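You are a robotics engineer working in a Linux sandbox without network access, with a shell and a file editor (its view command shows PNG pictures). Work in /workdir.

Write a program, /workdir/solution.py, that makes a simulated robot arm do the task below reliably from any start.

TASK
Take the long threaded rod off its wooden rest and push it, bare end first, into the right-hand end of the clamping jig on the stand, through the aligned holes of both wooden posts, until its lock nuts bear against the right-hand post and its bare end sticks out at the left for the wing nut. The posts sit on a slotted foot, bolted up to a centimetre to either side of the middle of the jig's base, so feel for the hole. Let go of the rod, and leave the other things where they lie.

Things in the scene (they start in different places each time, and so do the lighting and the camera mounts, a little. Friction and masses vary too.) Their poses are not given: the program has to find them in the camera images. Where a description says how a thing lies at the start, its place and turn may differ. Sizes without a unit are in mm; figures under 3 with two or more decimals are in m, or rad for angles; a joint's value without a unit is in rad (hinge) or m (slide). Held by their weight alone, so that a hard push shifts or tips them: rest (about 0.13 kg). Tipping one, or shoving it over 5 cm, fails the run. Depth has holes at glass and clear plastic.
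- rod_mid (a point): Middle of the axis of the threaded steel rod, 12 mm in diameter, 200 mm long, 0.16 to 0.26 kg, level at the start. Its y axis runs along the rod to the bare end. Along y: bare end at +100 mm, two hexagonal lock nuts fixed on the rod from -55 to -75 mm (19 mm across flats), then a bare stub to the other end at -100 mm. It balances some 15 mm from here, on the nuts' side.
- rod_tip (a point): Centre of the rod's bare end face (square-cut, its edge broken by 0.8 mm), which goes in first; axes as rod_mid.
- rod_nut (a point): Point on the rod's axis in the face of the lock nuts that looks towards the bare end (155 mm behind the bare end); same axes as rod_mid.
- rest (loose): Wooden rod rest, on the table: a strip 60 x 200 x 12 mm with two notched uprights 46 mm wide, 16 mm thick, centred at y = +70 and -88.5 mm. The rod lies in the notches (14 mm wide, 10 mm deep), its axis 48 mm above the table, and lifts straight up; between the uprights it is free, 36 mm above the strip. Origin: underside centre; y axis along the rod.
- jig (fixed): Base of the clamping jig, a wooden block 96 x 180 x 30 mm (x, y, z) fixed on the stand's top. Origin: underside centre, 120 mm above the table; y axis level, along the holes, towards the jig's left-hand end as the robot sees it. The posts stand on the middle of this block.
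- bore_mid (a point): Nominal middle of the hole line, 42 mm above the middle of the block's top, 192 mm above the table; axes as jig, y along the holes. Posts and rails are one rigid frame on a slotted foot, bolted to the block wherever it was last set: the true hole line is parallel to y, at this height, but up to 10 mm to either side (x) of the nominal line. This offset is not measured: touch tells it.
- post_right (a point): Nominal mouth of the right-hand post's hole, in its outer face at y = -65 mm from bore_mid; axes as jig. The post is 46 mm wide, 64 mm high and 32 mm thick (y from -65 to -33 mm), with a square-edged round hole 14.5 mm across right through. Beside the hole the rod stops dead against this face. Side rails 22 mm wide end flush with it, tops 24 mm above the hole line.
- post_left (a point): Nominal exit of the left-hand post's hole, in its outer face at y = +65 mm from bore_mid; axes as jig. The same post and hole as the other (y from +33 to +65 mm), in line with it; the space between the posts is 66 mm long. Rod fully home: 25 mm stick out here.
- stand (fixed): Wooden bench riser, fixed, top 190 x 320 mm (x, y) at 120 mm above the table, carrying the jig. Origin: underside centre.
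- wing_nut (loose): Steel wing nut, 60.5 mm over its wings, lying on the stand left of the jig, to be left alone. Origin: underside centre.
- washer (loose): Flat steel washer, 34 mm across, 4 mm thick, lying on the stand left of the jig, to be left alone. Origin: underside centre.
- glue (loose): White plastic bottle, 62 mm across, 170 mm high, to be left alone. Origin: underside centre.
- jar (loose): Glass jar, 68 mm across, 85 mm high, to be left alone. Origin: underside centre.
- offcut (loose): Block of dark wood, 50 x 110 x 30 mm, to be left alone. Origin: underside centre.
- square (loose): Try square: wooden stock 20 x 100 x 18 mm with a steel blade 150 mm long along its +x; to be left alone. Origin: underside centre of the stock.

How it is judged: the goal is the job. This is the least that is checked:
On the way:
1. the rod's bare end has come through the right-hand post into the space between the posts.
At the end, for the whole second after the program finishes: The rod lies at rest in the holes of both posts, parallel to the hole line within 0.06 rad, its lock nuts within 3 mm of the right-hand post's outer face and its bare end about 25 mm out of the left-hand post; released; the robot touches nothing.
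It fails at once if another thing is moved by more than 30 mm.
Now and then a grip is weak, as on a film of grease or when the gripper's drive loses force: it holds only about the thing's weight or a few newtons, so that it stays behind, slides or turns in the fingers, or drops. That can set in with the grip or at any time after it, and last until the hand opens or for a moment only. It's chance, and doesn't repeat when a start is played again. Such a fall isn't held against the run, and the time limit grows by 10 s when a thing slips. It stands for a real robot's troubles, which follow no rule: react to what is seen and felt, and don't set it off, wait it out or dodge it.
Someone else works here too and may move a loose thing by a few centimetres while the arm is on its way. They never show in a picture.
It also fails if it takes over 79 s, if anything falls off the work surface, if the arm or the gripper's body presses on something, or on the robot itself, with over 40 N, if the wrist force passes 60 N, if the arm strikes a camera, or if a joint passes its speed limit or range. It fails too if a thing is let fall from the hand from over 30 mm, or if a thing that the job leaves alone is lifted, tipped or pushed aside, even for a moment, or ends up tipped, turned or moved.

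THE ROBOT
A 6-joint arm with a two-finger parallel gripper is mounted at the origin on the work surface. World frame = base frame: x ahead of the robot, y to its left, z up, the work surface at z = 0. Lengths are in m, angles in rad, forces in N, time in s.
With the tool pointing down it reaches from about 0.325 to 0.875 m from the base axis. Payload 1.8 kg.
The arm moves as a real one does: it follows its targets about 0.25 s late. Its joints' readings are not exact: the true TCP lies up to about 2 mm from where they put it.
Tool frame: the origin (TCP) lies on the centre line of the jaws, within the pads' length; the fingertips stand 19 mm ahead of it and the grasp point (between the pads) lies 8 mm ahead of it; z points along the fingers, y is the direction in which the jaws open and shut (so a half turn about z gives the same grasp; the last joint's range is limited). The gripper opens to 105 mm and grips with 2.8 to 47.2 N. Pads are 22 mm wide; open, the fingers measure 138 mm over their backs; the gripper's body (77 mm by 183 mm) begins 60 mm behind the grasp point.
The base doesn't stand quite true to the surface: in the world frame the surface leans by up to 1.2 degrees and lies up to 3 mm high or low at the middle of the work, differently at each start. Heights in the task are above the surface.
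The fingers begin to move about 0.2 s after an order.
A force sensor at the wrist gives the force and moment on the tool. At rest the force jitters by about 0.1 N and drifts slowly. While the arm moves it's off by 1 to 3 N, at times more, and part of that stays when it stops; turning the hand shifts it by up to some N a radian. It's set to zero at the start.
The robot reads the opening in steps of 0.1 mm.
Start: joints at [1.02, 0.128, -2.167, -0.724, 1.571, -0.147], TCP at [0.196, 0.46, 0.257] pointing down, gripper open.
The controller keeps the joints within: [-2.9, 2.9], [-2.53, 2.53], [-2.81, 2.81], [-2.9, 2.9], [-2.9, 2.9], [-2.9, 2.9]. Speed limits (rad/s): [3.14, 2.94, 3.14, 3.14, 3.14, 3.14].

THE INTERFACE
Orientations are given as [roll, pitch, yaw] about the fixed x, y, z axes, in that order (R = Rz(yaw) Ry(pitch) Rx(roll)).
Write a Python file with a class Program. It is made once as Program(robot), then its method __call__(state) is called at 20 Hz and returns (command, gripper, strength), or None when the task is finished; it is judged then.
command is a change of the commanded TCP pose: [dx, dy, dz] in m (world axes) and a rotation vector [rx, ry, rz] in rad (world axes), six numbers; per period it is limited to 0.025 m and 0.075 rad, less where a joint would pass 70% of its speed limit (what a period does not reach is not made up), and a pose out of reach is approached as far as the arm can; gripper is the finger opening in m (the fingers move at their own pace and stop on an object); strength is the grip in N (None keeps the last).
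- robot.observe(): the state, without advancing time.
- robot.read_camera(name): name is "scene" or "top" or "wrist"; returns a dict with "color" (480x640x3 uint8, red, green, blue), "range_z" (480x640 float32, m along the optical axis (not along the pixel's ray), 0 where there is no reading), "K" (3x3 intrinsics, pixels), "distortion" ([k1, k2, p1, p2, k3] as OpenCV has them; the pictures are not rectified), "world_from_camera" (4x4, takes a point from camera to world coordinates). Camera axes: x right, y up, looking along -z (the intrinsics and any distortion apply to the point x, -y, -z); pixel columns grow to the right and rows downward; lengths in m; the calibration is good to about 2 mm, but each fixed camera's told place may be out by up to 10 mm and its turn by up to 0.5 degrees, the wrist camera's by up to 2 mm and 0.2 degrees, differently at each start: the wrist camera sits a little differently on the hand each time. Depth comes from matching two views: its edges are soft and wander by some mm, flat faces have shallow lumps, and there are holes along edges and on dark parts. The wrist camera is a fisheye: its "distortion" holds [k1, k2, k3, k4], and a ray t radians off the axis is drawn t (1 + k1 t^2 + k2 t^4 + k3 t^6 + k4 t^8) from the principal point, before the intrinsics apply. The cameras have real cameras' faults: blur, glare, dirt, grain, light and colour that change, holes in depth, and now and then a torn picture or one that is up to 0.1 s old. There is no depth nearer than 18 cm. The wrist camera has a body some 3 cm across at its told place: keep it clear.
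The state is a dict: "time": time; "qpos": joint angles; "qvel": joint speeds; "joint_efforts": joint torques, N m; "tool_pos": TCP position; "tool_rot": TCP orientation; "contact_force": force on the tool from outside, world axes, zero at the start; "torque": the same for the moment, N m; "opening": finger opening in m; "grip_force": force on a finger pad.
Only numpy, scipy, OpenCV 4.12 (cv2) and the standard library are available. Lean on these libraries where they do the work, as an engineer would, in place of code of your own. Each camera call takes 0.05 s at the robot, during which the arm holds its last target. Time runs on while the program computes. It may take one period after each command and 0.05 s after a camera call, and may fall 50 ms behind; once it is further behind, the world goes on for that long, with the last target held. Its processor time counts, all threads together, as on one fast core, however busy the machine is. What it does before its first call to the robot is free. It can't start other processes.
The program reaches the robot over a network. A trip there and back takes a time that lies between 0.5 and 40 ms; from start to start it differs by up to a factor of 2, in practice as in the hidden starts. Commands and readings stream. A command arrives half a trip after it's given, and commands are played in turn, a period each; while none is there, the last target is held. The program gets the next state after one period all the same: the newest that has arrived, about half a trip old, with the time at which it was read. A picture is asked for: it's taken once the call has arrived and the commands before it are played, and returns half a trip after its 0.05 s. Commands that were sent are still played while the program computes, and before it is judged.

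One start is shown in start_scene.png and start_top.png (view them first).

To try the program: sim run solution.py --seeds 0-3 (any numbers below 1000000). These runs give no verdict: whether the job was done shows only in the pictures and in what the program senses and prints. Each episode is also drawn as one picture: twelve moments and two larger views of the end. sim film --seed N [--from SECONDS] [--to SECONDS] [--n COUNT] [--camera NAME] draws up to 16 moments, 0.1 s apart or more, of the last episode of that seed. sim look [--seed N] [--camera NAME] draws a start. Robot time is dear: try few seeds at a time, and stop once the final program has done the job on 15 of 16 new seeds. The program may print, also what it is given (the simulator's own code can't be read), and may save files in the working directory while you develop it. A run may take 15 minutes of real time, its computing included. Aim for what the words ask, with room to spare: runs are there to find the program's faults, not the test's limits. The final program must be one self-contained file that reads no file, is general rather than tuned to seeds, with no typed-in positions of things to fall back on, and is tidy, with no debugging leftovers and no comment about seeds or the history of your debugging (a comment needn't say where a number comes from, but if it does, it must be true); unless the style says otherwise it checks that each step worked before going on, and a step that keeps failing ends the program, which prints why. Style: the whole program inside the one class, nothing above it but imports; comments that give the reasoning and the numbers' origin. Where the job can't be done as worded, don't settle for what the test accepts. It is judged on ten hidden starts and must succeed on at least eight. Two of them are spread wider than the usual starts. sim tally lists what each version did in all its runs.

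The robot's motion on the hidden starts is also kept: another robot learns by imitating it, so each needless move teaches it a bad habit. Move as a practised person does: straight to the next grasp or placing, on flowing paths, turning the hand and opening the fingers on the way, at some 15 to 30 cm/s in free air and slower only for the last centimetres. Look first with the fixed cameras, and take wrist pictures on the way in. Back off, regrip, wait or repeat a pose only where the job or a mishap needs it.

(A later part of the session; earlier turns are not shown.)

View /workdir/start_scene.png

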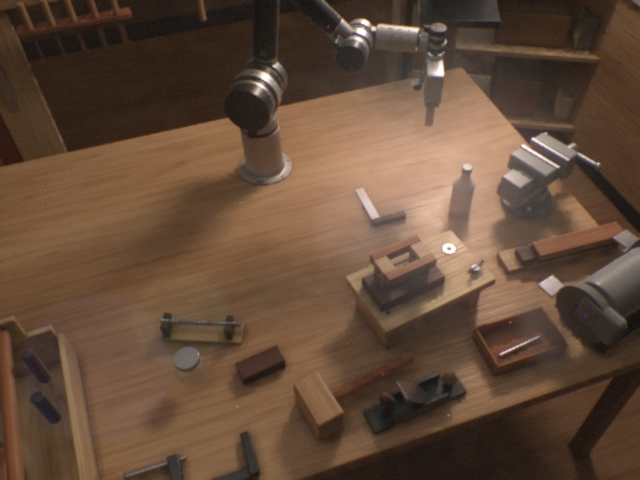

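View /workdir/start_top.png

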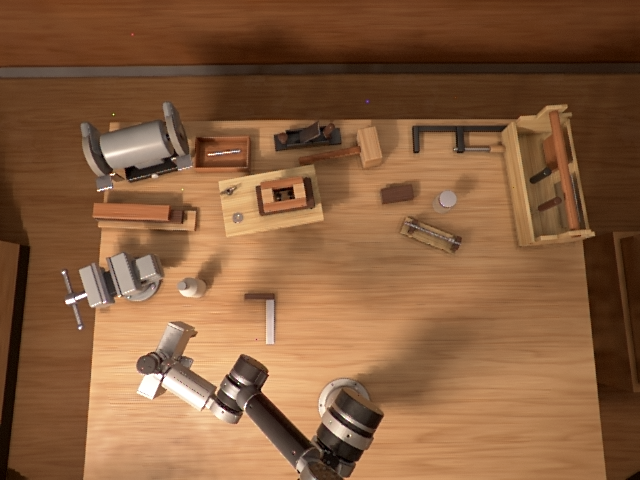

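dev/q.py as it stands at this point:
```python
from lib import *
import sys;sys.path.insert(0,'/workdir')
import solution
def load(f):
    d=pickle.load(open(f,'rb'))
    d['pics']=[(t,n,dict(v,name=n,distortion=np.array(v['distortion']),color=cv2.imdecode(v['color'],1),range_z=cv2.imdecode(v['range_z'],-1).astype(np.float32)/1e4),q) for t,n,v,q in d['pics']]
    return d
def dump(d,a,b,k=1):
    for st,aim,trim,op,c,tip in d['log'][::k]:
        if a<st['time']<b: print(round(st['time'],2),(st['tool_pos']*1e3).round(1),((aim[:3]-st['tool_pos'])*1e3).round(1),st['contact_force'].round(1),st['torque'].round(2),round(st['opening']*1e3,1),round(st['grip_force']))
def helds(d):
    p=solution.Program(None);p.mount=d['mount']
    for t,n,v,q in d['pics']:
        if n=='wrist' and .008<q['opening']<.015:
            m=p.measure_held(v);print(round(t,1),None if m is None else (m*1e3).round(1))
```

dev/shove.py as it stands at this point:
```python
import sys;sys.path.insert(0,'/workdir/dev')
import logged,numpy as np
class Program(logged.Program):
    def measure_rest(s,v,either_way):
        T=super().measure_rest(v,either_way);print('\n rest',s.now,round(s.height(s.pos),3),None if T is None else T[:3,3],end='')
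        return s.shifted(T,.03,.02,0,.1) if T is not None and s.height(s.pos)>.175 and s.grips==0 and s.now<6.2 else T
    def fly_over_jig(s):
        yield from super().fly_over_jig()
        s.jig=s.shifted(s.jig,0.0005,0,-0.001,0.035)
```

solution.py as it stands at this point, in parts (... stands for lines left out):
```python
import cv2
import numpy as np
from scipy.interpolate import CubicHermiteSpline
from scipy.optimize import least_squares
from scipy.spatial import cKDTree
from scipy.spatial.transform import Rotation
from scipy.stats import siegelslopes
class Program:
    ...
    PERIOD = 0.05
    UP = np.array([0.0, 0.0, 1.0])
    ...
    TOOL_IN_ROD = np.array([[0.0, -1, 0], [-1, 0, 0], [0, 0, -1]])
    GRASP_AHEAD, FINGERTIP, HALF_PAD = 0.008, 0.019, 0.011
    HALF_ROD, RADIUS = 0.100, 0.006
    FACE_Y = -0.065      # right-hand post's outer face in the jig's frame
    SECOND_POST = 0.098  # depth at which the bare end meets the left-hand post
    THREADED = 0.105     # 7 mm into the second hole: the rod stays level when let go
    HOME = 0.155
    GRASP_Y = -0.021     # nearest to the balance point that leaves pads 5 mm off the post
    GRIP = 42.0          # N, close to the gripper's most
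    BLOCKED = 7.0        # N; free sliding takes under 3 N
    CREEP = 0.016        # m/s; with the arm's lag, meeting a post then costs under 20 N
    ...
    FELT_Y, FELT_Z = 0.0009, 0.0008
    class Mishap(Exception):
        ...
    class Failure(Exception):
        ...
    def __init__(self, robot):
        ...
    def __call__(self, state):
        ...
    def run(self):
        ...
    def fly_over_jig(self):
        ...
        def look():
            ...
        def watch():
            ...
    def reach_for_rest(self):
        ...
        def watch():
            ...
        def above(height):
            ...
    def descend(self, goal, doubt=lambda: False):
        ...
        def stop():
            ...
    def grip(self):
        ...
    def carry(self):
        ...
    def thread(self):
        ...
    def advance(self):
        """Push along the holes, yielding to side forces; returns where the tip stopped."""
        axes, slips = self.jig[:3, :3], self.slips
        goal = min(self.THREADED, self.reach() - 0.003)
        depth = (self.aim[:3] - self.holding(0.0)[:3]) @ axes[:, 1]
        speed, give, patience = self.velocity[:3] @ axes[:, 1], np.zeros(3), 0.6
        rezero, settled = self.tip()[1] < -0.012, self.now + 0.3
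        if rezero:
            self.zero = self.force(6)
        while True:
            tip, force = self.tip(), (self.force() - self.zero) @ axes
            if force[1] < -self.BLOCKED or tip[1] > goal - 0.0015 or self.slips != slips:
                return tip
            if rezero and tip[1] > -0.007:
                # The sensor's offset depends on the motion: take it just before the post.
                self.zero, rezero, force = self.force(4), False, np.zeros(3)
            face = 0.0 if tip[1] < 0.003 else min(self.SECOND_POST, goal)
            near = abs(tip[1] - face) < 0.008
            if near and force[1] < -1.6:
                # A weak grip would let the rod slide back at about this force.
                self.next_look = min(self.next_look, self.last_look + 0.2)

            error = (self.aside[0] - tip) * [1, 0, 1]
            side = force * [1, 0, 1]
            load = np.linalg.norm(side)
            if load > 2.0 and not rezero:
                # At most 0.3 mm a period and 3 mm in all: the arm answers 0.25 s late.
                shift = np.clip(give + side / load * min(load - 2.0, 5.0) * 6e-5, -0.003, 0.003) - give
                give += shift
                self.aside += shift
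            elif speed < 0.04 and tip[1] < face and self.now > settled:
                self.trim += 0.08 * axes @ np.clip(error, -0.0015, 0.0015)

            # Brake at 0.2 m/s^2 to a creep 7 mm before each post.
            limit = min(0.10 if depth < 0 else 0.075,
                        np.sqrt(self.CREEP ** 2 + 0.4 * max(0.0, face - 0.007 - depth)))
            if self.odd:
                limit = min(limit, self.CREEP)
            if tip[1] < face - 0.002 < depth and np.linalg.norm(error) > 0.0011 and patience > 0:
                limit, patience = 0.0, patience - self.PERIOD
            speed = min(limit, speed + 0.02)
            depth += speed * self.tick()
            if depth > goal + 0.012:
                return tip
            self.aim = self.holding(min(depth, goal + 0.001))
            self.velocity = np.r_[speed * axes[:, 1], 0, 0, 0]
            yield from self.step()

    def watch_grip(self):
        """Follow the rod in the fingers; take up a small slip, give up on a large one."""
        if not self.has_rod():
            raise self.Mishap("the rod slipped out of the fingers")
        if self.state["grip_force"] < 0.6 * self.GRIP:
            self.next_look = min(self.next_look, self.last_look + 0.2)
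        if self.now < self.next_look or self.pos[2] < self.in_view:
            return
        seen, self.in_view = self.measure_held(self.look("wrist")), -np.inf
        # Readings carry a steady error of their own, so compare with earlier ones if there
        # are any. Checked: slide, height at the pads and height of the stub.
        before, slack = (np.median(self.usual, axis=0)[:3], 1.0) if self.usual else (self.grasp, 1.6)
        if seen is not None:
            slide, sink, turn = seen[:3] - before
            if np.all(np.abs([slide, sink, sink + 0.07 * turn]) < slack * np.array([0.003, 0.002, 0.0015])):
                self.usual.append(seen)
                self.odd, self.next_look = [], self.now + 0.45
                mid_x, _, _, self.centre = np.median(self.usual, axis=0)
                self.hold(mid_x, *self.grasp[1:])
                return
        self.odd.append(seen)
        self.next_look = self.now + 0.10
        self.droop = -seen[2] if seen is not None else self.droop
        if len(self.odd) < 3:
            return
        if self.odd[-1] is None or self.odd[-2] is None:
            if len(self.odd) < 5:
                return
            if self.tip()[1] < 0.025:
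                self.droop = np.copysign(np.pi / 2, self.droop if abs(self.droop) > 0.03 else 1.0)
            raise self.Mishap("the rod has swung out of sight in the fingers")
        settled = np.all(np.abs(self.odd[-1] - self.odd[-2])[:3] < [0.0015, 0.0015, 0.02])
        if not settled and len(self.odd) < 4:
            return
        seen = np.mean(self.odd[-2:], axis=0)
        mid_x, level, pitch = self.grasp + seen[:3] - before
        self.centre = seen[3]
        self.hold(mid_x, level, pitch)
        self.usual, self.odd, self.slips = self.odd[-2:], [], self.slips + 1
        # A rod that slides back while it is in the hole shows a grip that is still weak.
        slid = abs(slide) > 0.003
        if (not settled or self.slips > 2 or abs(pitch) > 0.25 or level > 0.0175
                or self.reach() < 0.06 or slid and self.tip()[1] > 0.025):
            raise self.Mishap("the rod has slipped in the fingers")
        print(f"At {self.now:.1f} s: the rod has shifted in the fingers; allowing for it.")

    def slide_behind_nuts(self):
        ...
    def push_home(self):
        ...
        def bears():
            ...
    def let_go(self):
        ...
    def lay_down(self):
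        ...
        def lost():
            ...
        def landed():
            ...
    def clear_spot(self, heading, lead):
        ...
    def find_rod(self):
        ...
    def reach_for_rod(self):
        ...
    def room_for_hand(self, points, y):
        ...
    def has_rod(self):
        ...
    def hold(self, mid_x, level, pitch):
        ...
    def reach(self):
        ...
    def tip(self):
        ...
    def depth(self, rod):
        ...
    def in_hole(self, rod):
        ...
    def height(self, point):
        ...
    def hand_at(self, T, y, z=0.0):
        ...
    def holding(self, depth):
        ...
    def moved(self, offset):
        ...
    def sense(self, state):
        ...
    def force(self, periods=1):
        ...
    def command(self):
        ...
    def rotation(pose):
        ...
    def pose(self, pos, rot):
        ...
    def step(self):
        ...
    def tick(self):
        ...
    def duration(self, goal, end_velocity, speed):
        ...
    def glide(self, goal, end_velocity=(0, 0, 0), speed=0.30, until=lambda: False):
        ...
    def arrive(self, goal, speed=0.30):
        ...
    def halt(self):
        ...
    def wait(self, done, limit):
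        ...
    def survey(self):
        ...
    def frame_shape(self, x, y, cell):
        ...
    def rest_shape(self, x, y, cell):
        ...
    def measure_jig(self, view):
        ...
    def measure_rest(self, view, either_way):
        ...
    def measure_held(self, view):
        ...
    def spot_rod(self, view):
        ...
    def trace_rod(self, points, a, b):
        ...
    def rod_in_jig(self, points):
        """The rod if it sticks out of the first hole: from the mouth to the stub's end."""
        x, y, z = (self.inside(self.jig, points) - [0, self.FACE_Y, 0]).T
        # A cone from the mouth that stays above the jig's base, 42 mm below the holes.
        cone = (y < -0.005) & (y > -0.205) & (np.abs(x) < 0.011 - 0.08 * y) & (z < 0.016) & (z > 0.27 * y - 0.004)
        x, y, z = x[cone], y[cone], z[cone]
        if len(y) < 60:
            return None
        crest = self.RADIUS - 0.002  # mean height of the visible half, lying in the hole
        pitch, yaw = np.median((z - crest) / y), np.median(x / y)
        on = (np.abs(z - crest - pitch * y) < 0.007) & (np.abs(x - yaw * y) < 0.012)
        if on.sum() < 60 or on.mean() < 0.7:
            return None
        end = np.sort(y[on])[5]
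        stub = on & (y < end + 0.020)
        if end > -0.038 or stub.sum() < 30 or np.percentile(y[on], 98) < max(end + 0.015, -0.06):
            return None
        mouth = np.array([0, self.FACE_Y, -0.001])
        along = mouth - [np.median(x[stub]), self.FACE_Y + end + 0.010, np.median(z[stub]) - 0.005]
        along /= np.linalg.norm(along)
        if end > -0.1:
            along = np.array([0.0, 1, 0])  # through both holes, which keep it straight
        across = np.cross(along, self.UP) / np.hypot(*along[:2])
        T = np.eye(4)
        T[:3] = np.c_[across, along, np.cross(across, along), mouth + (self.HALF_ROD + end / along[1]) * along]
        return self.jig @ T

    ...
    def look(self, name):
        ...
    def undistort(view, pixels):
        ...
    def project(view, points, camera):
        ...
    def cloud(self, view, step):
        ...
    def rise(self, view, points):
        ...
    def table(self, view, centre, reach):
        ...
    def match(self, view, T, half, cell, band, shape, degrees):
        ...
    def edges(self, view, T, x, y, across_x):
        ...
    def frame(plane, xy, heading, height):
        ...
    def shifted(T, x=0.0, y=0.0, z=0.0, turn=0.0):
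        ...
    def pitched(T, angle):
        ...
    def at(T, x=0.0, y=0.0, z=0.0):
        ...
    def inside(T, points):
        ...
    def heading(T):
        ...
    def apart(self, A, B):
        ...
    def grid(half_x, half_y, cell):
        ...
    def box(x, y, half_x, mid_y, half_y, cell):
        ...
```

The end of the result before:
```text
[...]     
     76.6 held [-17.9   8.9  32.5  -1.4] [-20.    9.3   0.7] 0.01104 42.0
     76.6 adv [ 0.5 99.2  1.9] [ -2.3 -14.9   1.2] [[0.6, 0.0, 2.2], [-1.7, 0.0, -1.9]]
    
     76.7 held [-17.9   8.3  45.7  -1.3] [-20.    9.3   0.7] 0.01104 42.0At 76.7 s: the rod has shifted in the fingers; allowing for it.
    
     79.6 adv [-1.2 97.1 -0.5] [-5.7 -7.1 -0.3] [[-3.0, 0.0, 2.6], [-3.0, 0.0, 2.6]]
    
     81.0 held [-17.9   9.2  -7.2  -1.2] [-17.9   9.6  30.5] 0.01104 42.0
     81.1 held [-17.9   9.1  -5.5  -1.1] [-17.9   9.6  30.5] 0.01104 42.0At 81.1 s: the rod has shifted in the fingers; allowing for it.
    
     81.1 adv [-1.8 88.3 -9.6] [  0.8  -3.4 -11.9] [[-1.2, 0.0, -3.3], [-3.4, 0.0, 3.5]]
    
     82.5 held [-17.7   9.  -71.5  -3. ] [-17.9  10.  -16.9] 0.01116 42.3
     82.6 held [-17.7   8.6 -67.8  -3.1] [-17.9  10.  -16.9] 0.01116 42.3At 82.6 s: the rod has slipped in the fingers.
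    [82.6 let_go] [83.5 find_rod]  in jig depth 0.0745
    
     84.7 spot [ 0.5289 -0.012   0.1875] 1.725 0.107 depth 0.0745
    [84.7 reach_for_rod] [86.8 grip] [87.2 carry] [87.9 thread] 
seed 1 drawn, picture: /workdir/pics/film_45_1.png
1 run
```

```bash
cd /workdir; python3 - <<'E'
s=open('solution.py').read()
def rep(a,b):
    global s
    assert s.count(a)==1,(s.count(a),a)
    s=s.replace(a,b)
rep('''        rezero, settled = self.tip()[1] < -0.012, self.now + 0.3
''','''        approach = rezero = self.tip()[1] < -0.03
''')
rep('''elif speed < 0.04 and tip[1] < face and self.now > settled:
                self.trim += 0.08 * axes @ np.clip(error, -0.0015, 0.0015)
''','''elif approach and speed < 0.04 and tip[1] < 0:
                # Only on the long approach: after a reversal it would hunt on sticking joints.
                self.trim = np.clip(self.trim + 0.08 * axes @ np.clip(error, -0.001, 0.001), -0.0012, 0.0012)
''')
rep('''            slide, sink, turn = seen[:3] - before
            if np.all(np.abs([slide, sink, sink + 0.07 * turn]) < slack * np.array([0.003, 0.002, 0.0015])):
                self.usual.append(seen)
                self.odd, self.next_look = [], self.now + 0.45
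                mid_x, _, _, self.centre = np.median(self.usual, axis=0)
                self.hold(mid_x, *self.grasp[1:])
                return
''','''            slide, sink, turn = seen[:3] - before
            # In the hole the rod rocks elastically in the pads, which is no slip.
            limits = [0.003, 0.0025, np.inf] if entered else [0.003, 0.002, 0.0015]
            if np.all(np.abs([slide, sink, sink + 0.07 * turn]) < slack * np.array(limits)):
                self.odd, self.next_look = [], self.now + 0.45
                if not entered:
                    self.usual.append(seen)
                    mid_x, _, _, self.centre = np.median(self.usual, axis=0)
                    self.hold(mid_x, *self.grasp[1:])
                return
''')
rep('''        if seen is not None:
            slide, sink''','''        entered = self.tip()[1] > 0.002
        if seen is not None:
            slide, sink''')
rep('''        # A rod that slides back while it is in the hole shows a grip that is still weak.
        slid = abs(slide) > 0.003
''','''        # Deep in the hole the rod can be let go, and a fresh grip is the surer cure.
''')
rep("or slid and self.tip()[1] > 0.025","or self.tip()[1] > 0.025")
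rep("np.median(z[stub]) - 0.005]","np.median(z[stub]) - crest]")
rep("crest = self.RADIUS - 0.002  # mean height of the visible half, lying in the hole","crest = 0.7 * self.RADIUS  # typical height of the rod's visible half over its axis")
open('solution.py','w').write(s)
E
sed -i 's/return s.shifted(T,.03.*/return T/; s/0.0005,0,-0.001,0.035/0.0,0,0.001,0.03/; s/;print(.\\n rest.*//' dev/shove.py
sim run dev/shove.py --seeds 1; sim film --seed 8 --from 7.5 --to 22 --n 16
```

```bash
cd /workdir; ls -t pics | head -3
```

```text
seed 1: ran (38.08 s, 0.34 s of it while the program computed)
  peaks (forces smoothed over 0.04 s; joint_speed as a share of its limit): {'wrist_N': 20.09, 'joint_speed': 0.34}
  printed:
    [3.7 reach_for_rest] [6.5 grip] [7.0 carry] [8.7 thread] 
     10.0 adv [ 0.5 -1.7  0.7] [-0.8 -9.3 -0.7] [[0.0, 0.0, 0.0], [0.0, 0.0, 0.0]]
    
     11.7 adv [ 0.5 -1.9 -3.8] [-0.1 -7.  -0. ] [[0.5, 0.0, -1.8], [0.5, 0.0, -0.3]]
    
     13.7 adv [ 1.3 -1.8  4.4] [  0.  -11.9  -0.4] [[0.5, 0.0, 3.2], [0.5, 0.0, 0.6]]
    
     15.6 adv [-0.5 -1.5 -1.7] [-0.4 -7.  -1.1] [[-0.5, 0.0, -1.3], [-0.5, 0.0, -0.2]]
    
     17.5 adv [-0.1 -1.8  4. ] [ 0.1 -7.8 -0.6] [[-1.0, 0.0, 2.7], [-1.0, 0.0, 0.5]]
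    
     19.9 adv [ 2.4 -2.  -0.8] [ 0.4 -7.3 -1. ] [[2.5, 0.0, -0.8], [2.5, 0.0, -0.1]]
    
     24.2 adv [-2.  96.8  0.9] [-1.5 -7.4 -4.3] [[-2.4, 0.0, 0.2], [-2.4, 0.0, -0.8]]
    
     26.3 adv [-2.1 97.  -3. ] [ 0.7 -7.8  0.3] [[-2.7, 0.0, -2.7], [-3.2, 0.0, -1.5]]
    
     28.4 adv [-0.3 96.7  3.4] [ -1.1 -12.    0.5] [[-2.0, 0.0, 3.4], [-3.3, 0.0, -2.8]]
    
     30.1 adv [-1.8 96.8  3. ] [ -2.7 -12.3  -1.1] [[-3.0, 0.0, 2.7], [-2.4, 0.0, -3.0]]
    
     32.5 adv [ -0.1 103.9   0. ] [ 0.2 -0.3 -0.3] [[-0.2, 0.0, -0.2], [-3.2, 0.0, -1.8]]
    [32.5 slide_behind_nuts] [33.7 push_home]  in jig depth 0.1534
    Done: the rod is home.
    /workdir/data/q22090400.pkl
seed 1 drawn, picture: /workdir/pics/film_46_1.png
1 run
picture: /workdir/pics/part_1_8.png
```

```text
part_1_8.png
film_46_1.png
film_45_1.png
```

View /workdir/pics/part_1_8.png

```bash
cd /workdir/dev; python3 - <<'E'
from q import *
d=load('../data/q22090400.pkl')
for st,aim,trim,op,c,tip in d['log']:
    if 9.6<st['time']<15.7: print(round(st['time'],2),(tip*1e3).round(1),((aim[:3]-st['tool_pos'])*1e3).round(1),(trim*1e3).round(1),st['contact_force'].round(1),st['tool_rot'].round(4),st['joint_efforts'].round(1))
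E
```

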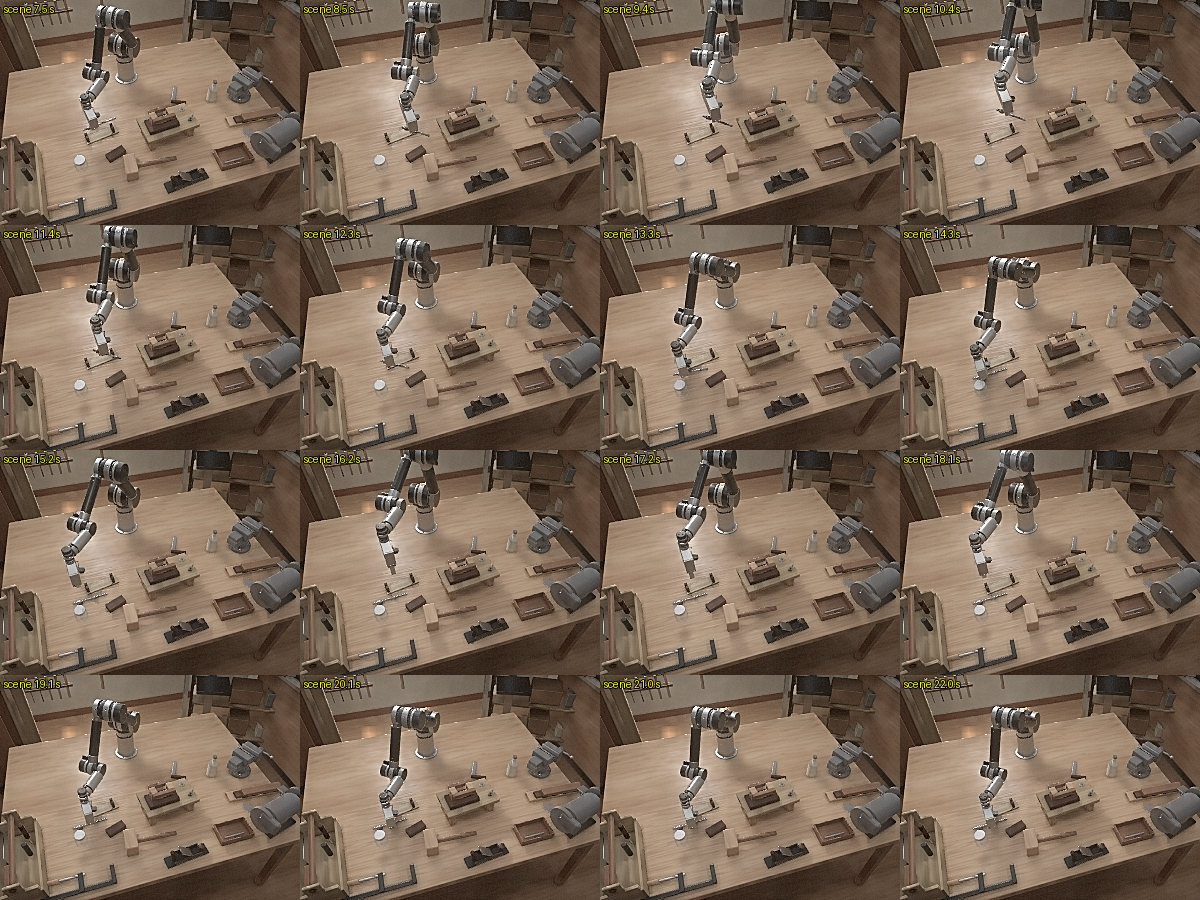

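```text
9.62 [ 0.3 -7.2  0.7] [-1.6  5.8 -0.7] [-0.2 -0.  -0.4] [-5.2  3.7 -1.8] [ 3.1253  0.0042 -1.3599] [ 11.1 -39.2   4.3  -6.6   0.9   0.7]
9.67 [ 0.3 -6.2  0.7] [-1.6  6.  -0.7] [-0.2 -0.  -0.5] [-4.7  3.5 -2. ] [ 3.1254  0.0041 -1.36  ] [ 11.3 -39.2   4.2  -6.5   0.9   0.7]
9.79 [ 0.2 -3.6  0.5] [-1.2  4.7 -0.5] [-0.2 -0.  -0.5] [-5.   3.3 -1.5] [ 3.1254  0.0041 -1.3602] [ 11.3 -39.4   4.2  -6.5   0.9   0.7]
9.84 [ 0.2 -2.9  0.5] [-1.2  4.7 -0.5] [-0.2 -0.  -0.6] [-5.   3.5 -1.7] [ 3.1255  0.0041 -1.3601] [ 11.2 -39.2   4.3  -6.5   0.9   0.7]
9.89 [ 0.2 -2.2  0.5] [-1.2  4.8 -0.4] [-0.3 -0.1 -0.6] [-4.9  3.3 -2. ] [ 3.1254  0.0041 -1.3601] [ 11.8 -39.7   4.1  -6.5   0.9   0.7]
9.94 [ 0.3 -1.8  0.5] [-1.3  5.3 -0.6] [-0.3 -0.1 -0.7] [-4.2 -2.2 -2.4] [ 3.1257  0.0032 -1.3606] [ 14.1 -40.1   3.3  -6.1   0.9   0.7]
9.99 [ 0.5 -1.7  0.7] [-1.   2.9 -0.9] [-0.3 -0.1 -0.7] [-3.8 -5.6 -2.6] [ 3.1268  0.0022 -1.3613] [ 16.6 -39.9   2.5  -5.6   1.    0.8]
10.12 [ 0.6 -1.4  1. ] [ 0.3 -2.2 -1.7] [-0.3 -0.1 -0.7] [ -2.5 -11.8  -2.3] [ 3.1277 -0.0014 -1.3635] [ 20.  -38.9   1.5  -5.    1.9   0.7]
10.18 [ 0.6 -1.3  1.1] [ 1.1 -5.6 -1.9] [-0.3 -0.1 -0.7] [ -2.3 -13.3  -2.4] [ 3.1279 -0.0027 -1.3639] [ 20.6 -38.4   1.3  -4.9   2.2   0.8]
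10.22 [ 0.6 -1.3  1.2] [ 1.7 -8.3 -2.1] [-0.3 -0.1 -0.7] [ -2.2 -13.6  -2.5] [ 3.1283 -0.0032 -1.3642] [ 19.6 -37.2   1.5  -4.8   2.2   0.8]
10.28 [ 0.6 -1.3  1.2] [ 1.9 -9.3 -2.1] [-0.3 -0.1 -0.7] [ -2.2 -13.5  -2.8] [ 3.1282 -0.0032 -1.3642] [ 13.2 -33.7   3.9  -4.6   2.2   0.4]
10.32 [ 0.6 -1.2  1.2] [ 1.9 -9.3 -2.2] [-0.3 -0.1 -0.7] [ -2.2 -13.4  -2.6] [ 3.1282 -0.0032 -1.3642] [  4.7 -27.5   7.8  -4.2   2.2  -0.4]
10.38 [ 0.4 -1.3  1.2] [ 1.9 -9.3 -2.2] [-0.3 -0.1 -0.7] [ -1.8 -13.3  -2.6] [ 3.1283 -0.0032 -1.3625] [ -3.6 -21.3  12.3  -3.7   2.2  -0.7]
10.43 [ 0.  -1.3  1.3] [ 1.9 -9.2 -2.2] [-0.3 -0.1 -0.7] [-2.  -9.6 -2.4] [ 3.1284 -0.0028 -1.3597] [ -6.4 -16.1  16.3  -3.2   2.2  -0.7]
10.47 [-0.3 -1.6  1.3] [ 2.  -8.9 -2.1] [-0.3 -0.1 -0.7] [-2.8 -2.4 -2.6] [ 3.1286 -0.002  -1.3583] [ -8.1 -12.6  19.2  -2.8   2.1  -0.8]
10.61 [-0.6 -2.2  2. ] [ 1.6 -8.3 -2.4] [-0.3 -0.1 -0.7] [-4.8  4.  -2.3] [ 3.1313  0.0009 -1.3542] [-12.5  -3.3  22.9  -1.3   0.8  -0.7]
10.66 [ 0.1 -3.4  2.6] [ 0.7 -7.3 -3.1] [-0.3 -0.1 -0.7] [-5.1  3.6 -1.7] [ 3.133   0.0002 -1.3539] [-12.6  -3.3  21.6  -0.4   0.8  -0.7]
10.71 [ 0.4 -4.7  2.6] [ 0.2 -6.1 -3. ] [-0.3 -0.1 -0.7] [-4.9  3.5 -1.5] [ 3.1325  0.0005 -1.3545] [-12.   -4.8  20.9  -0.9   0.7  -0.7]
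10.76 [ 0.4 -5.9  2.1] [ 0.1 -3.8 -2.5] [-0.3 -0.1 -0.7] [-5.2  3.9 -2.4] [ 3.131   0.0014 -1.3556] [-11.4  -6.9  21.1  -1.    0.7  -0.7]
10.88 [ 0.2 -8.2  0.8] [ 0.1 -0.4 -0.9] [-0.3 -0.1 -0.7] [-4.9  3.6 -2.1] [ 3.1278  0.0033 -1.3581] [-11.   -9.1  21.4  -1.1   0.6  -0.7]
10.93 [ 0.2 -8.7  0.5] [-0.1  1.2 -0.6] [-0.3 -0.1 -0.7] [-4.8  3.7 -1.9] [ 3.1271  0.0038 -1.3588] [-10.8  -8.9  21.4  -1.1   0.5  -0.7]
10.98 [ 0.2 -9.1  0.4] [-0.3  2.7 -0.4] [-0.3 -0.1 -0.7] [-4.8  3.4 -1.8] [ 3.1269  0.0039 -1.3594] [-9.7 -8.5 20.9 -1.5  0.1 -0.6]
11.03 [ 0.2 -9.1  0.2] [-0.5  3.5 -0.2] [-0.3 -0.1 -0.7] [-5.   3.7 -2. ] [ 3.1266  0.0041 -1.3595] [-6.  -8.1 19.1 -2.7 -0.8 -0.2]
11.08 [-0.1 -9.4 -0. ] [-0.5  4.6 -0.1] [-0.3 -0.1 -0.7] [-5.4  3.6 -1.6] [ 3.1254  0.0024 -1.3594] [-1.2 -8.2 16.7 -4.4 -0.9  0.4]
11.13 [ -0.2 -10.   -0.3] [-0.5  6.  -0.2] [-0.3 -0.1 -0.7] [-4.9  3.8 -2. ] [ 3.1239 -0.0002 -1.3606] [ 3.8 -9.  13.8 -6.  -0.9  0.7]
11.18 [ -0.2 -10.4  -0.6] [-0.5  7.2 -0.1] [-0.3 -0.1 -0.7] [-5.3  3.9 -2.3] [ 3.123  -0.0021 -1.3629] [  9.  -10.5  10.7  -7.   -0.9   0.7]
11.23 [  0.5 -11.   -0.3] [-1.3  8.9 -0.8] [-0.3 -0.1 -0.7] [-5.   3.9 -1.7] [ 3.1249 -0.0052 -1.3651] [ 14.5 -12.5   7.4  -6.5  -0.9   0.7]
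11.36 [ 1.8 -9.7 -0.1] [-2.5  8.5 -1.5] [-0.3 -0.1 -0.7] [-4.4  3.7 -1.8] [ 3.1278 -0.0097 -1.3656] [ 12.4 -18.6   3.1  -6.3  -0.9   0.7]
11.41 [ 1.5 -8.1 -0.9] [-1.9  6.9 -0.7] [-0.3 -0.1 -0.7] [-4.6  3.8 -2.7] [ 3.1265 -0.0094 -1.3645] [ 11.5 -21.    4.1  -6.5  -0.9   0.7]
11.46 [ 1.1 -6.6 -1.6] [-1.5  6.3  0.1] [-0.3 -0.1 -0.7] [-4.8  3.5 -2.2] [ 3.125  -0.009  -1.3634] [ 11.6 -24.    4.3  -6.6  -0.9   0.7]
11.51 [ 0.9 -5.2 -2.2] [-1.3  5.7  0.7] [-0.3 -0.1 -0.7] [-4.7  3.2 -2.4] [ 3.1241 -0.0088 -1.3624] [ 11.7 -27.8   4.2  -6.6  -0.9   0.7]
11.56 [ 0.7 -3.9 -2.7] [-1.1  5.2  1.2] [-0.3 -0.1 -0.7] [-5.   3.5 -2. ] [ 3.1233 -0.0085 -1.3617] [ 11.3 -31.5   4.2  -6.5  -0.9   0.7]
11.61 [ 0.6 -2.7 -3.1] [-0.9  4.1  1.7] [-0.3 -0.1 -0.7] [-5.3  3.6 -2.1] [ 3.1226 -0.0082 -1.361 ] [ 11.4 -35.5   4.1  -6.5  -0.9   0.7]
11.66 [ 0.5 -2.  -3.5] [-0.8  4.2  2. ] [-0.3 -0.1 -0.7] [-4.3  0.1 -2. ] [ 3.1218 -0.009  -1.3607] [ 12.1 -40.    3.9  -6.3  -0.4   0.7]
11.71 [ 0.5 -1.9 -3.8] [-0.3  2.   1.9] [-0.3 -0.1 -0.7] [-3.6 -3.2 -1.9] [ 3.1215 -0.0111 -1.3608] [ 14.7 -43.5   2.7  -5.7   0.2   0.7]
11.84 [ 0.7 -1.6 -3. ] [ 0.7 -2.6  0.8] [-0.3 -0.1 -0.7] [-3.2 -7.6 -1.6] [ 3.1228 -0.0148 -1.362 ] [ 17.6 -38.    1.9  -5.3   1.1   0.7]
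11.89 [ 0.7 -1.6 -2.8] [ 1.3 -5.8  0.4] [-0.3 -0.1 -0.7] [-2.9 -8.4 -1.8] [ 3.1232 -0.0158 -1.3624] [ 17.9 -37.7   1.8  -5.2   1.3   0.7]
11.94 [ 0.7 -1.6 -2.7] [ 1.9 -8.2  0.2] [-0.3 -0.1 -0.7] [-2.9 -8.7 -2. ] [ 3.1234 -0.0162 -1.3626] [ 16.8 -36.9   2.1  -5.1   1.3   0.7]
11.99 [ 0.7 -1.6 -2.7] [ 2.1 -9.1  0.2] [-0.3 -0.1 -0.7] [-2.7 -8.9 -2.1] [ 3.1234 -0.0162 -1.3626] [ 10.7 -33.6   4.5  -4.9   1.3   0.4]
12.04 [ 0.7 -1.6 -2.7] [ 2.1 -9.1  0.2] [-0.3 -0.1 -0.7] [-2.6 -8.7 -2.1] [ 3.1235 -0.0163 -1.3626] [  2.9 -27.9   8.2  -4.6   1.3  -0.4]
12.09 [ 0.5 -1.6 -2.7] [ 2.1 -9.1  0.2] [-0.3 -0.1 -0.7] [-2.3 -8.5 -2.3] [ 3.1234 -0.0162 -1.3611] [ -4.8 -22.2  12.2  -4.1   1.3  -0.7]
12.14 [ 0.2 -1.6 -2.7] [ 2.1 -9.1  0.2] [-0.3 -0.1 -0.7] [-2.2 -6.7 -2.1] [ 3.1235 -0.016  -1.3583] [ -8.4 -17.4  15.9  -3.7   1.3  -0.8]
12.19 [-0.2 -1.9 -2.7] [ 2.2 -8.8  0.3] [-0.3 -0.1 -0.7] [-3.7  0.2 -2.2] [ 3.1236 -0.0152 -1.3566] [ -9.3 -14.2  18.6  -3.4   1.3  -0.8]
12.32 [-0.4 -3.3 -1.8] [ 1.6 -7.4 -0.4] [-0.3 -0.1 -0.7] [-4.6  3.5 -2.3] [ 3.1263 -0.0136 -1.3533] [-12.6  -5.1  22.3  -1.5   0.9  -0.7]
12.38 [ 0.4 -4.9 -0.8] [ 0.7 -6.  -1.5] [-0.3 -0.1 -0.7] [-4.9  3.3 -1.8] [ 3.1287 -0.0146 -1.354 ] [-11.9  -3.9  21.2  -0.8   0.9  -0.7]
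12.43 [ 0.9 -6.4 -0.3] [-0.  -4.3 -2. ] [-0.3 -0.1 -0.7] [-4.8  3.3 -1. ] [ 3.1299 -0.015  -1.3551] [-11.4  -5.2  20.6  -0.6   0.9  -0.7]
12.55 [ 0.6 -8.5 -1.1] [-0.1 -1.4 -0.9] [-0.3 -0.1 -0.7] [-4.8  3.8 -1.6] [ 3.1272 -0.0126 -1.3577] [-11.   -8.4  21.4  -1.1   0.9  -0.7]
12.6 [ 0.5 -9.1 -1.4] [-0.1 -0.5 -0.5] [-0.3 -0.1 -0.7] [-5.   3.9 -1.8] [ 3.1264 -0.0119 -1.3584] [-11.1  -8.7  21.4  -1.    0.9  -0.7]
12.65 [ 0.5 -9.5 -1.5] [-0.2  0.1 -0.4] [-0.3 -0.1 -0.7] [-4.9  3.9 -1.6] [ 3.1261 -0.0109 -1.3589] [-11.8  -9.1  21.8  -0.9   0.9  -0.7]
12.7 [ 0.5 -9.4 -1.3] [-0.3  1.1 -0.1] [-0.3 -0.1 -0.7] [-5.2  3.8 -1.3] [ 3.1258 -0.0072 -1.359 ] [-12.7  -9.9  22.2  -0.7   1.   -0.7]
12.75 [ 0.5 -9.2 -0.7] [-0.5  2.2  0.2] [-0.3 -0.1 -0.7] [-5.3  3.5 -1.5] [ 3.1254 -0.0007 -1.3592] [-12.6 -12.4  22.   -0.8   0.9  -0.7]
12.8 [ 0.5 -9.1 -0.1] [-0.6  2.9  0.5] [-0.3 -0.1 -0.7] [-4.9  3.6 -1.9] [ 3.1247  0.007  -1.3596] [-11.7 -14.9  21.6  -0.9   0.9  -0.7]
12.85 [ 0.5 -9.   0.5] [-0.8  3.7  0.7] [-0.3 -0.1 -0.7] [-4.7  3.7 -1.9] [ 3.1242  0.0139 -1.3603] [-10.5 -17.9  21.1  -1.    0.9  -0.7]
12.9 [ 0.5 -8.8  0.9] [-0.9  4.7  1. ] [-0.3 -0.1 -0.7] [-4.3  3.6 -1.8] [ 3.1238  0.0195 -1.3608] [ -9.9 -21.5  20.8  -1.    0.9  -0.7]
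13.03 [ 0.3 -7.3  1. ] [-0.7  4.6  1.9] [-0.3 -0.1 -0.7] [-5.2  3.6 -1.8] [ 3.1223  0.0283 -1.3613] [ -7.6 -31.8  20.6  -1.1   0.9  -0.5]
13.07 [ 0.2 -7.   0.9] [-0.7  5.   2.2] [-0.3 -0.1 -0.7] [-4.9  3.8 -1.8] [ 3.1219  0.0301 -1.3613] [ -6.  -35.8  20.1  -1.1   0.9  -0.3]
13.12 [ 0.2 -6.7  1. ] [-0.6  4.8  2.3] [-0.3 -0.1 -0.7] [-4.8  3.8 -1.7] [ 3.1219  0.0313 -1.3614] [ -3.5 -40.5  19.1  -1.1   0.9  -0.1]
13.18 [ 0.2 -6.5  1. ] [-0.6  4.7  2.4] [-0.3 -0.1 -0.7] [-4.9  3.6 -2.1] [ 3.1219  0.032  -1.3614] [  0.1 -44.3  17.5  -1.1   0.9   0.3]
13.22 [ 0.3 -6.5  1.4] [-0.6  4.6  2. ] [-0.3 -0.1 -0.7] [-4.6  3.4 -1.9] [ 3.1227  0.0319 -1.3613] [  4.  -43.7  15.6  -1.2   0.9   0.9]
13.28 [ 0.6 -6.5  2.2] [-0.9  5.4  1.1] [-0.3 -0.1 -0.7] [-4.6  3.8 -2. ] [ 3.1241  0.0314 -1.3632] [  7.5 -41.5  13.7  -1.2   0.9   0.7]
13.32 [ 0.9 -6.6  3.1] [-1.2  6.2  0.2] [-0.3 -0.1 -0.7] [-4.7  3.9 -2.1] [ 3.1256  0.0306 -1.3645] [ 10.7 -39.4  11.9  -1.3   0.9   0.7]
13.38 [ 1.1 -6.6  3.9] [-1.6  7.4 -0.7] [-0.3 -0.1 -0.7] [-4.8  3.9 -1.8] [ 3.127   0.0299 -1.3654] [ 13.8 -38.3  10.1  -1.4   0.9   0.7]
13.51 [ 1.9 -5.1  5.1] [-2.1  5.7 -2. ] [-0.3 -0.1 -0.7] [-5.   3.6 -1.8] [ 3.129   0.0286 -1.3646] [ 11.9 -39.1   4.   -1.8   1.    0.7]
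13.56 [ 2.2 -4.2  5.3] [-2.3  4.7 -2.3] [-0.3 -0.1 -0.7] [-4.5  3.4 -1.3] [ 3.1295  0.0284 -1.3635] [ 11.4 -39.2   2.7  -2.    1.1   0.7]
13.61 [ 1.9 -3.   5. ] [-1.9  3.6 -1.9] [-0.3 -0.1 -0.7] [-4.7  3.1 -2.1] [ 3.1285  0.0289 -1.3627] [ 11.6 -39.5   3.8  -2.3   1.1   0.7]
13.66 [ 1.4 -2.   4.5] [-1.5  3.5 -1.4] [-0.3 -0.1 -0.7] [-3.5 -2.2 -2.5] [ 3.127   0.029  -1.3623] [ 11.8 -39.6   4.2  -2.5   1.1   0.6]
13.71 [ 1.3 -1.8  4.4] [-0.8  1.5 -1.4] [-0.3 -0.1 -0.7] [-2.5 -7.9 -2.4] [ 3.1266  0.0287 -1.3627] [ 16.5 -39.2   2.2  -2.7   1.2   0.6]
13.84 [ 1.3 -1.8  4.6] [ 0.2 -2.8 -1.6] [-0.3 -0.1 -0.7] [-2.  -9.4 -2.6] [ 3.1267  0.0284 -1.3639] [ 18.7 -39.2   1.6  -2.9   1.2   0.6]
13.89 [ 1.2 -1.8  4.6] [ 1.  -5.7 -1.7] [-0.3 -0.1 -0.7] [-2.  -9.2 -2.5] [ 3.1265  0.0281 -1.3644] [ 19.2 -39.    1.6  -2.9   1.4   0.6]
13.94 [ 1.2 -1.8  4.6] [ 1.5 -8.  -1.7] [-0.3 -0.1 -0.7] [-2.  -9.4 -2.5] [ 3.1265  0.028  -1.3645] [ 17.2 -37.9   2.1  -2.9   1.3   0.6]
13.99 [ 1.2 -1.8  4.6] [ 1.7 -8.9 -1.7] [-0.3 -0.1 -0.7] [-1.8 -9.5 -2.5] [ 3.1265  0.0281 -1.3645] [ 11.4 -34.    4.7  -2.6   1.3   0.2]
14.04 [ 1.2 -1.8  4.5] [ 1.7 -8.9 -1.7] [-0.3 -0.1 -0.7] [-1.9 -9.5 -2.4] [ 3.1265  0.0281 -1.3645] [  3.9 -28.4   8.5  -2.2   1.3  -0.5]
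14.09 [ 1.  -1.8  4.6] [ 1.7 -8.9 -1.7] [-0.3 -0.1 -0.7] [-1.6 -9.4 -2.3] [ 3.1266  0.0281 -1.363 ] [ -3.4 -22.8  12.6  -1.6   1.2  -0.8]
14.14 [ 0.7 -1.8  4.6] [ 1.7 -9.  -1.7] [-0.3 -0.1 -0.7] [-1.2 -8.9 -2.4] [ 3.1267  0.0282 -1.3602] [ -7.8 -18.1  16.3  -1.1   1.2  -0.9]
14.19 [ 0.3 -2.   4.6] [ 1.8 -8.8 -1.7] [-0.3 -0.1 -0.7] [-2.5 -1.8 -1.7] [ 3.1269  0.029  -1.3584] [ -8.4 -15.   19.1  -0.7   1.2  -0.9]
14.32 [-0.5 -2.6  4.7] [ 2.  -8.1 -1.5] [-0.3 -0.1 -0.7] [-5.4  3.9 -2.3] [ 3.1264  0.0309 -1.3543] [-12.9  -3.6  22.8  -1.3   0.9  -0.7]
14.37 [-0.1 -3.9  5.2] [ 1.4 -6.9 -2.1] [-0.3 -0.1 -0.7] [-5.2  3.6 -1.7] [ 3.1275  0.0303 -1.3545] [-12.3  -3.4  21.7  -1.    0.8  -0.7]
14.42 [ 0.3 -5.3  5.3] [ 0.4 -5.1 -2.2] [-0.3 -0.1 -0.7] [-5.1  3.6 -2. ] [ 3.1282  0.0299 -1.3553] [-11.6  -5.   21.1  -0.9   0.8  -0.7]
14.54 [ 0.4 -7.8  4.3] [-0.6 -1.6 -1. ] [-0.3 -0.1 -0.7] [-4.9  3.8 -2. ] [ 3.1267  0.0309 -1.358 ] [-11.   -8.7  21.5  -1.    0.6  -0.7]
14.59 [ 0.4 -8.5  3.9] [-1.  -0.4 -0.6] [-0.3 -0.1 -0.7] [-4.9  3.7 -2.2] [ 3.1262  0.0312 -1.3588] [-10.9  -9.1  21.5  -1.1   0.6  -0.7]
14.64 [ 0.4 -9.   3.6] [-1.1  0.3 -0.3] [-0.3 -0.1 -0.7] [-4.8  3.6 -1.7] [ 3.1257  0.0315 -1.3595] [-9.9 -9.2 20.7 -1.8  0.1 -0.6]
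14.69 [ 0.4 -9.   3.4] [-1.3  1.3 -0. ] [-0.3 -0.1 -0.7] [-4.8  3.9 -2.1] [ 3.1253  0.0318 -1.3597] [-6.1 -9.2 16.5 -4.3 -1.2 -0.2]
14.74 [-0.2 -9.9  2.8] [-1.2  3.5  0.1] [-0.3 -0.1 -0.7] [-5.3  3.4 -2.3] [ 3.1226  0.0272 -1.3596] [ 0.5 -8.9 10.2 -7.5 -0.8  0.5]
14.79 [  0.5 -11.7   3. ] [-2.1  5.8 -1.1] [-0.3 -0.1 -0.7] [-4.5  3.3 -2.1] [ 3.1244  0.0188 -1.3615] [ 6.9 -9.5  3.4 -7.  -0.9  0.7]
14.84 [  1.5 -13.4   3.4] [-3.3  8.1 -2.6] [-0.3 -0.1 -0.7] [-4.3  3.8 -0.8] [ 3.1287  0.0097 -1.3642] [ 13.3 -10.7   1.6  -6.   -0.9   0.7]
14.89 [  1.2 -13.8   2.5] [-3.1  9.7 -2.4] [-0.3 -0.1 -0.7] [-4.5  3.1 -1.6] [ 3.1289  0.0041 -1.3662] [ 14.7 -12.6   3.   -6.3  -0.8   0.7]
15.03 [ -0.3 -10.1  -0.5] [-1.2  7.4 -0. ] [-0.3 -0.1 -0.7] [-4.9  3.  -2.1] [ 3.1248 -0.001  -1.365 ] [ 11.6 -19.3   4.6  -6.6  -0.9   0.7]
15.07 [-0.4 -8.6 -1.2] [-1.1  6.8  0.5] [-0.3 -0.1 -0.7] [-4.7  3.6 -1.9] [ 3.1241 -0.0021 -1.3638] [ 11.1 -21.7   4.5  -6.6  -0.9   0.7]
15.12 [-0.4 -7.3 -1.7] [-1.1  6.3  0.9] [-0.3 -0.1 -0.7] [-5.   3.3 -1.9] [ 3.1237 -0.0029 -1.3627] [ 11.4 -24.8   4.2  -6.5  -0.9   0.7]
15.18 [-0.5 -6.2 -2.1] [-1.1  5.9  1.2] [-0.3 -0.1 -0.7] [-4.9  3.4 -2.2] [ 3.1232 -0.0033 -1.3619] [ 11.7 -28.7   4.   -6.5  -0.9   0.7]
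15.22 [-0.5 -5.  -2.5] [-0.8  4.8  1.6] [-0.3 -0.1 -0.7] [-4.9  3.5 -2.3] [ 3.1226 -0.0035 -1.3614] [ 11.6 -33.1   4.   -6.5  -0.9   0.7]
15.28 [-0.6 -3.9 -2.9] [-0.6  3.7  2. ] [-0.3 -0.1 -0.7] [-5.1  4.  -2.3] [ 3.122  -0.0035 -1.3609] [ 11.6 -37.7   4.1  -6.5  -0.9   0.7]
15.32 [-0.7 -2.8 -3.3] [-0.3  2.5  2.5] [-0.3 -0.1 -0.7] [-4.8  3.5 -2.4] [ 3.1213 -0.0033 -1.3604] [ 11.5 -42.6   4.1  -6.5  -0.9   0.7]
15.38 [-0.8 -1.9 -3.6] [-0.3  2.9  2.7] [-0.3 -0.1 -0.7] [-4.   1.  -2.5] [ 3.1207 -0.0037 -1.3603] [ 11.3 -43.5   4.3  -6.5  -0.6   0.7]
15.51 [-0.6 -1.6 -2.4] [-0.6  3.7  1. ] [-0.3 -0.1 -0.7] [-3.9 -2.1 -2.5] [ 3.123  -0.0076 -1.3607] [ 14.6 -38.6   3.1  -6.    0.2   0.7]
15.56 [-0.5 -1.6 -1.9] [-0.8  4.4  0.4] [-0.3 -0.1 -0.7] [-4.1 -2.7 -2.7] [ 3.1238 -0.0083 -1.3609] [ 14.8 -37.4   3.2  -6.    0.3   0.7]
15.61 [-0.5 -1.5 -1.7] [-0.3  2.3  0.1] [-0.3 -0.1 -0.7] [-3.9 -3.3 -3. ] [ 3.1241 -0.0088 -1.3611] [ 15.6 -38.3   3.   -5.9   0.4   0.7]
```

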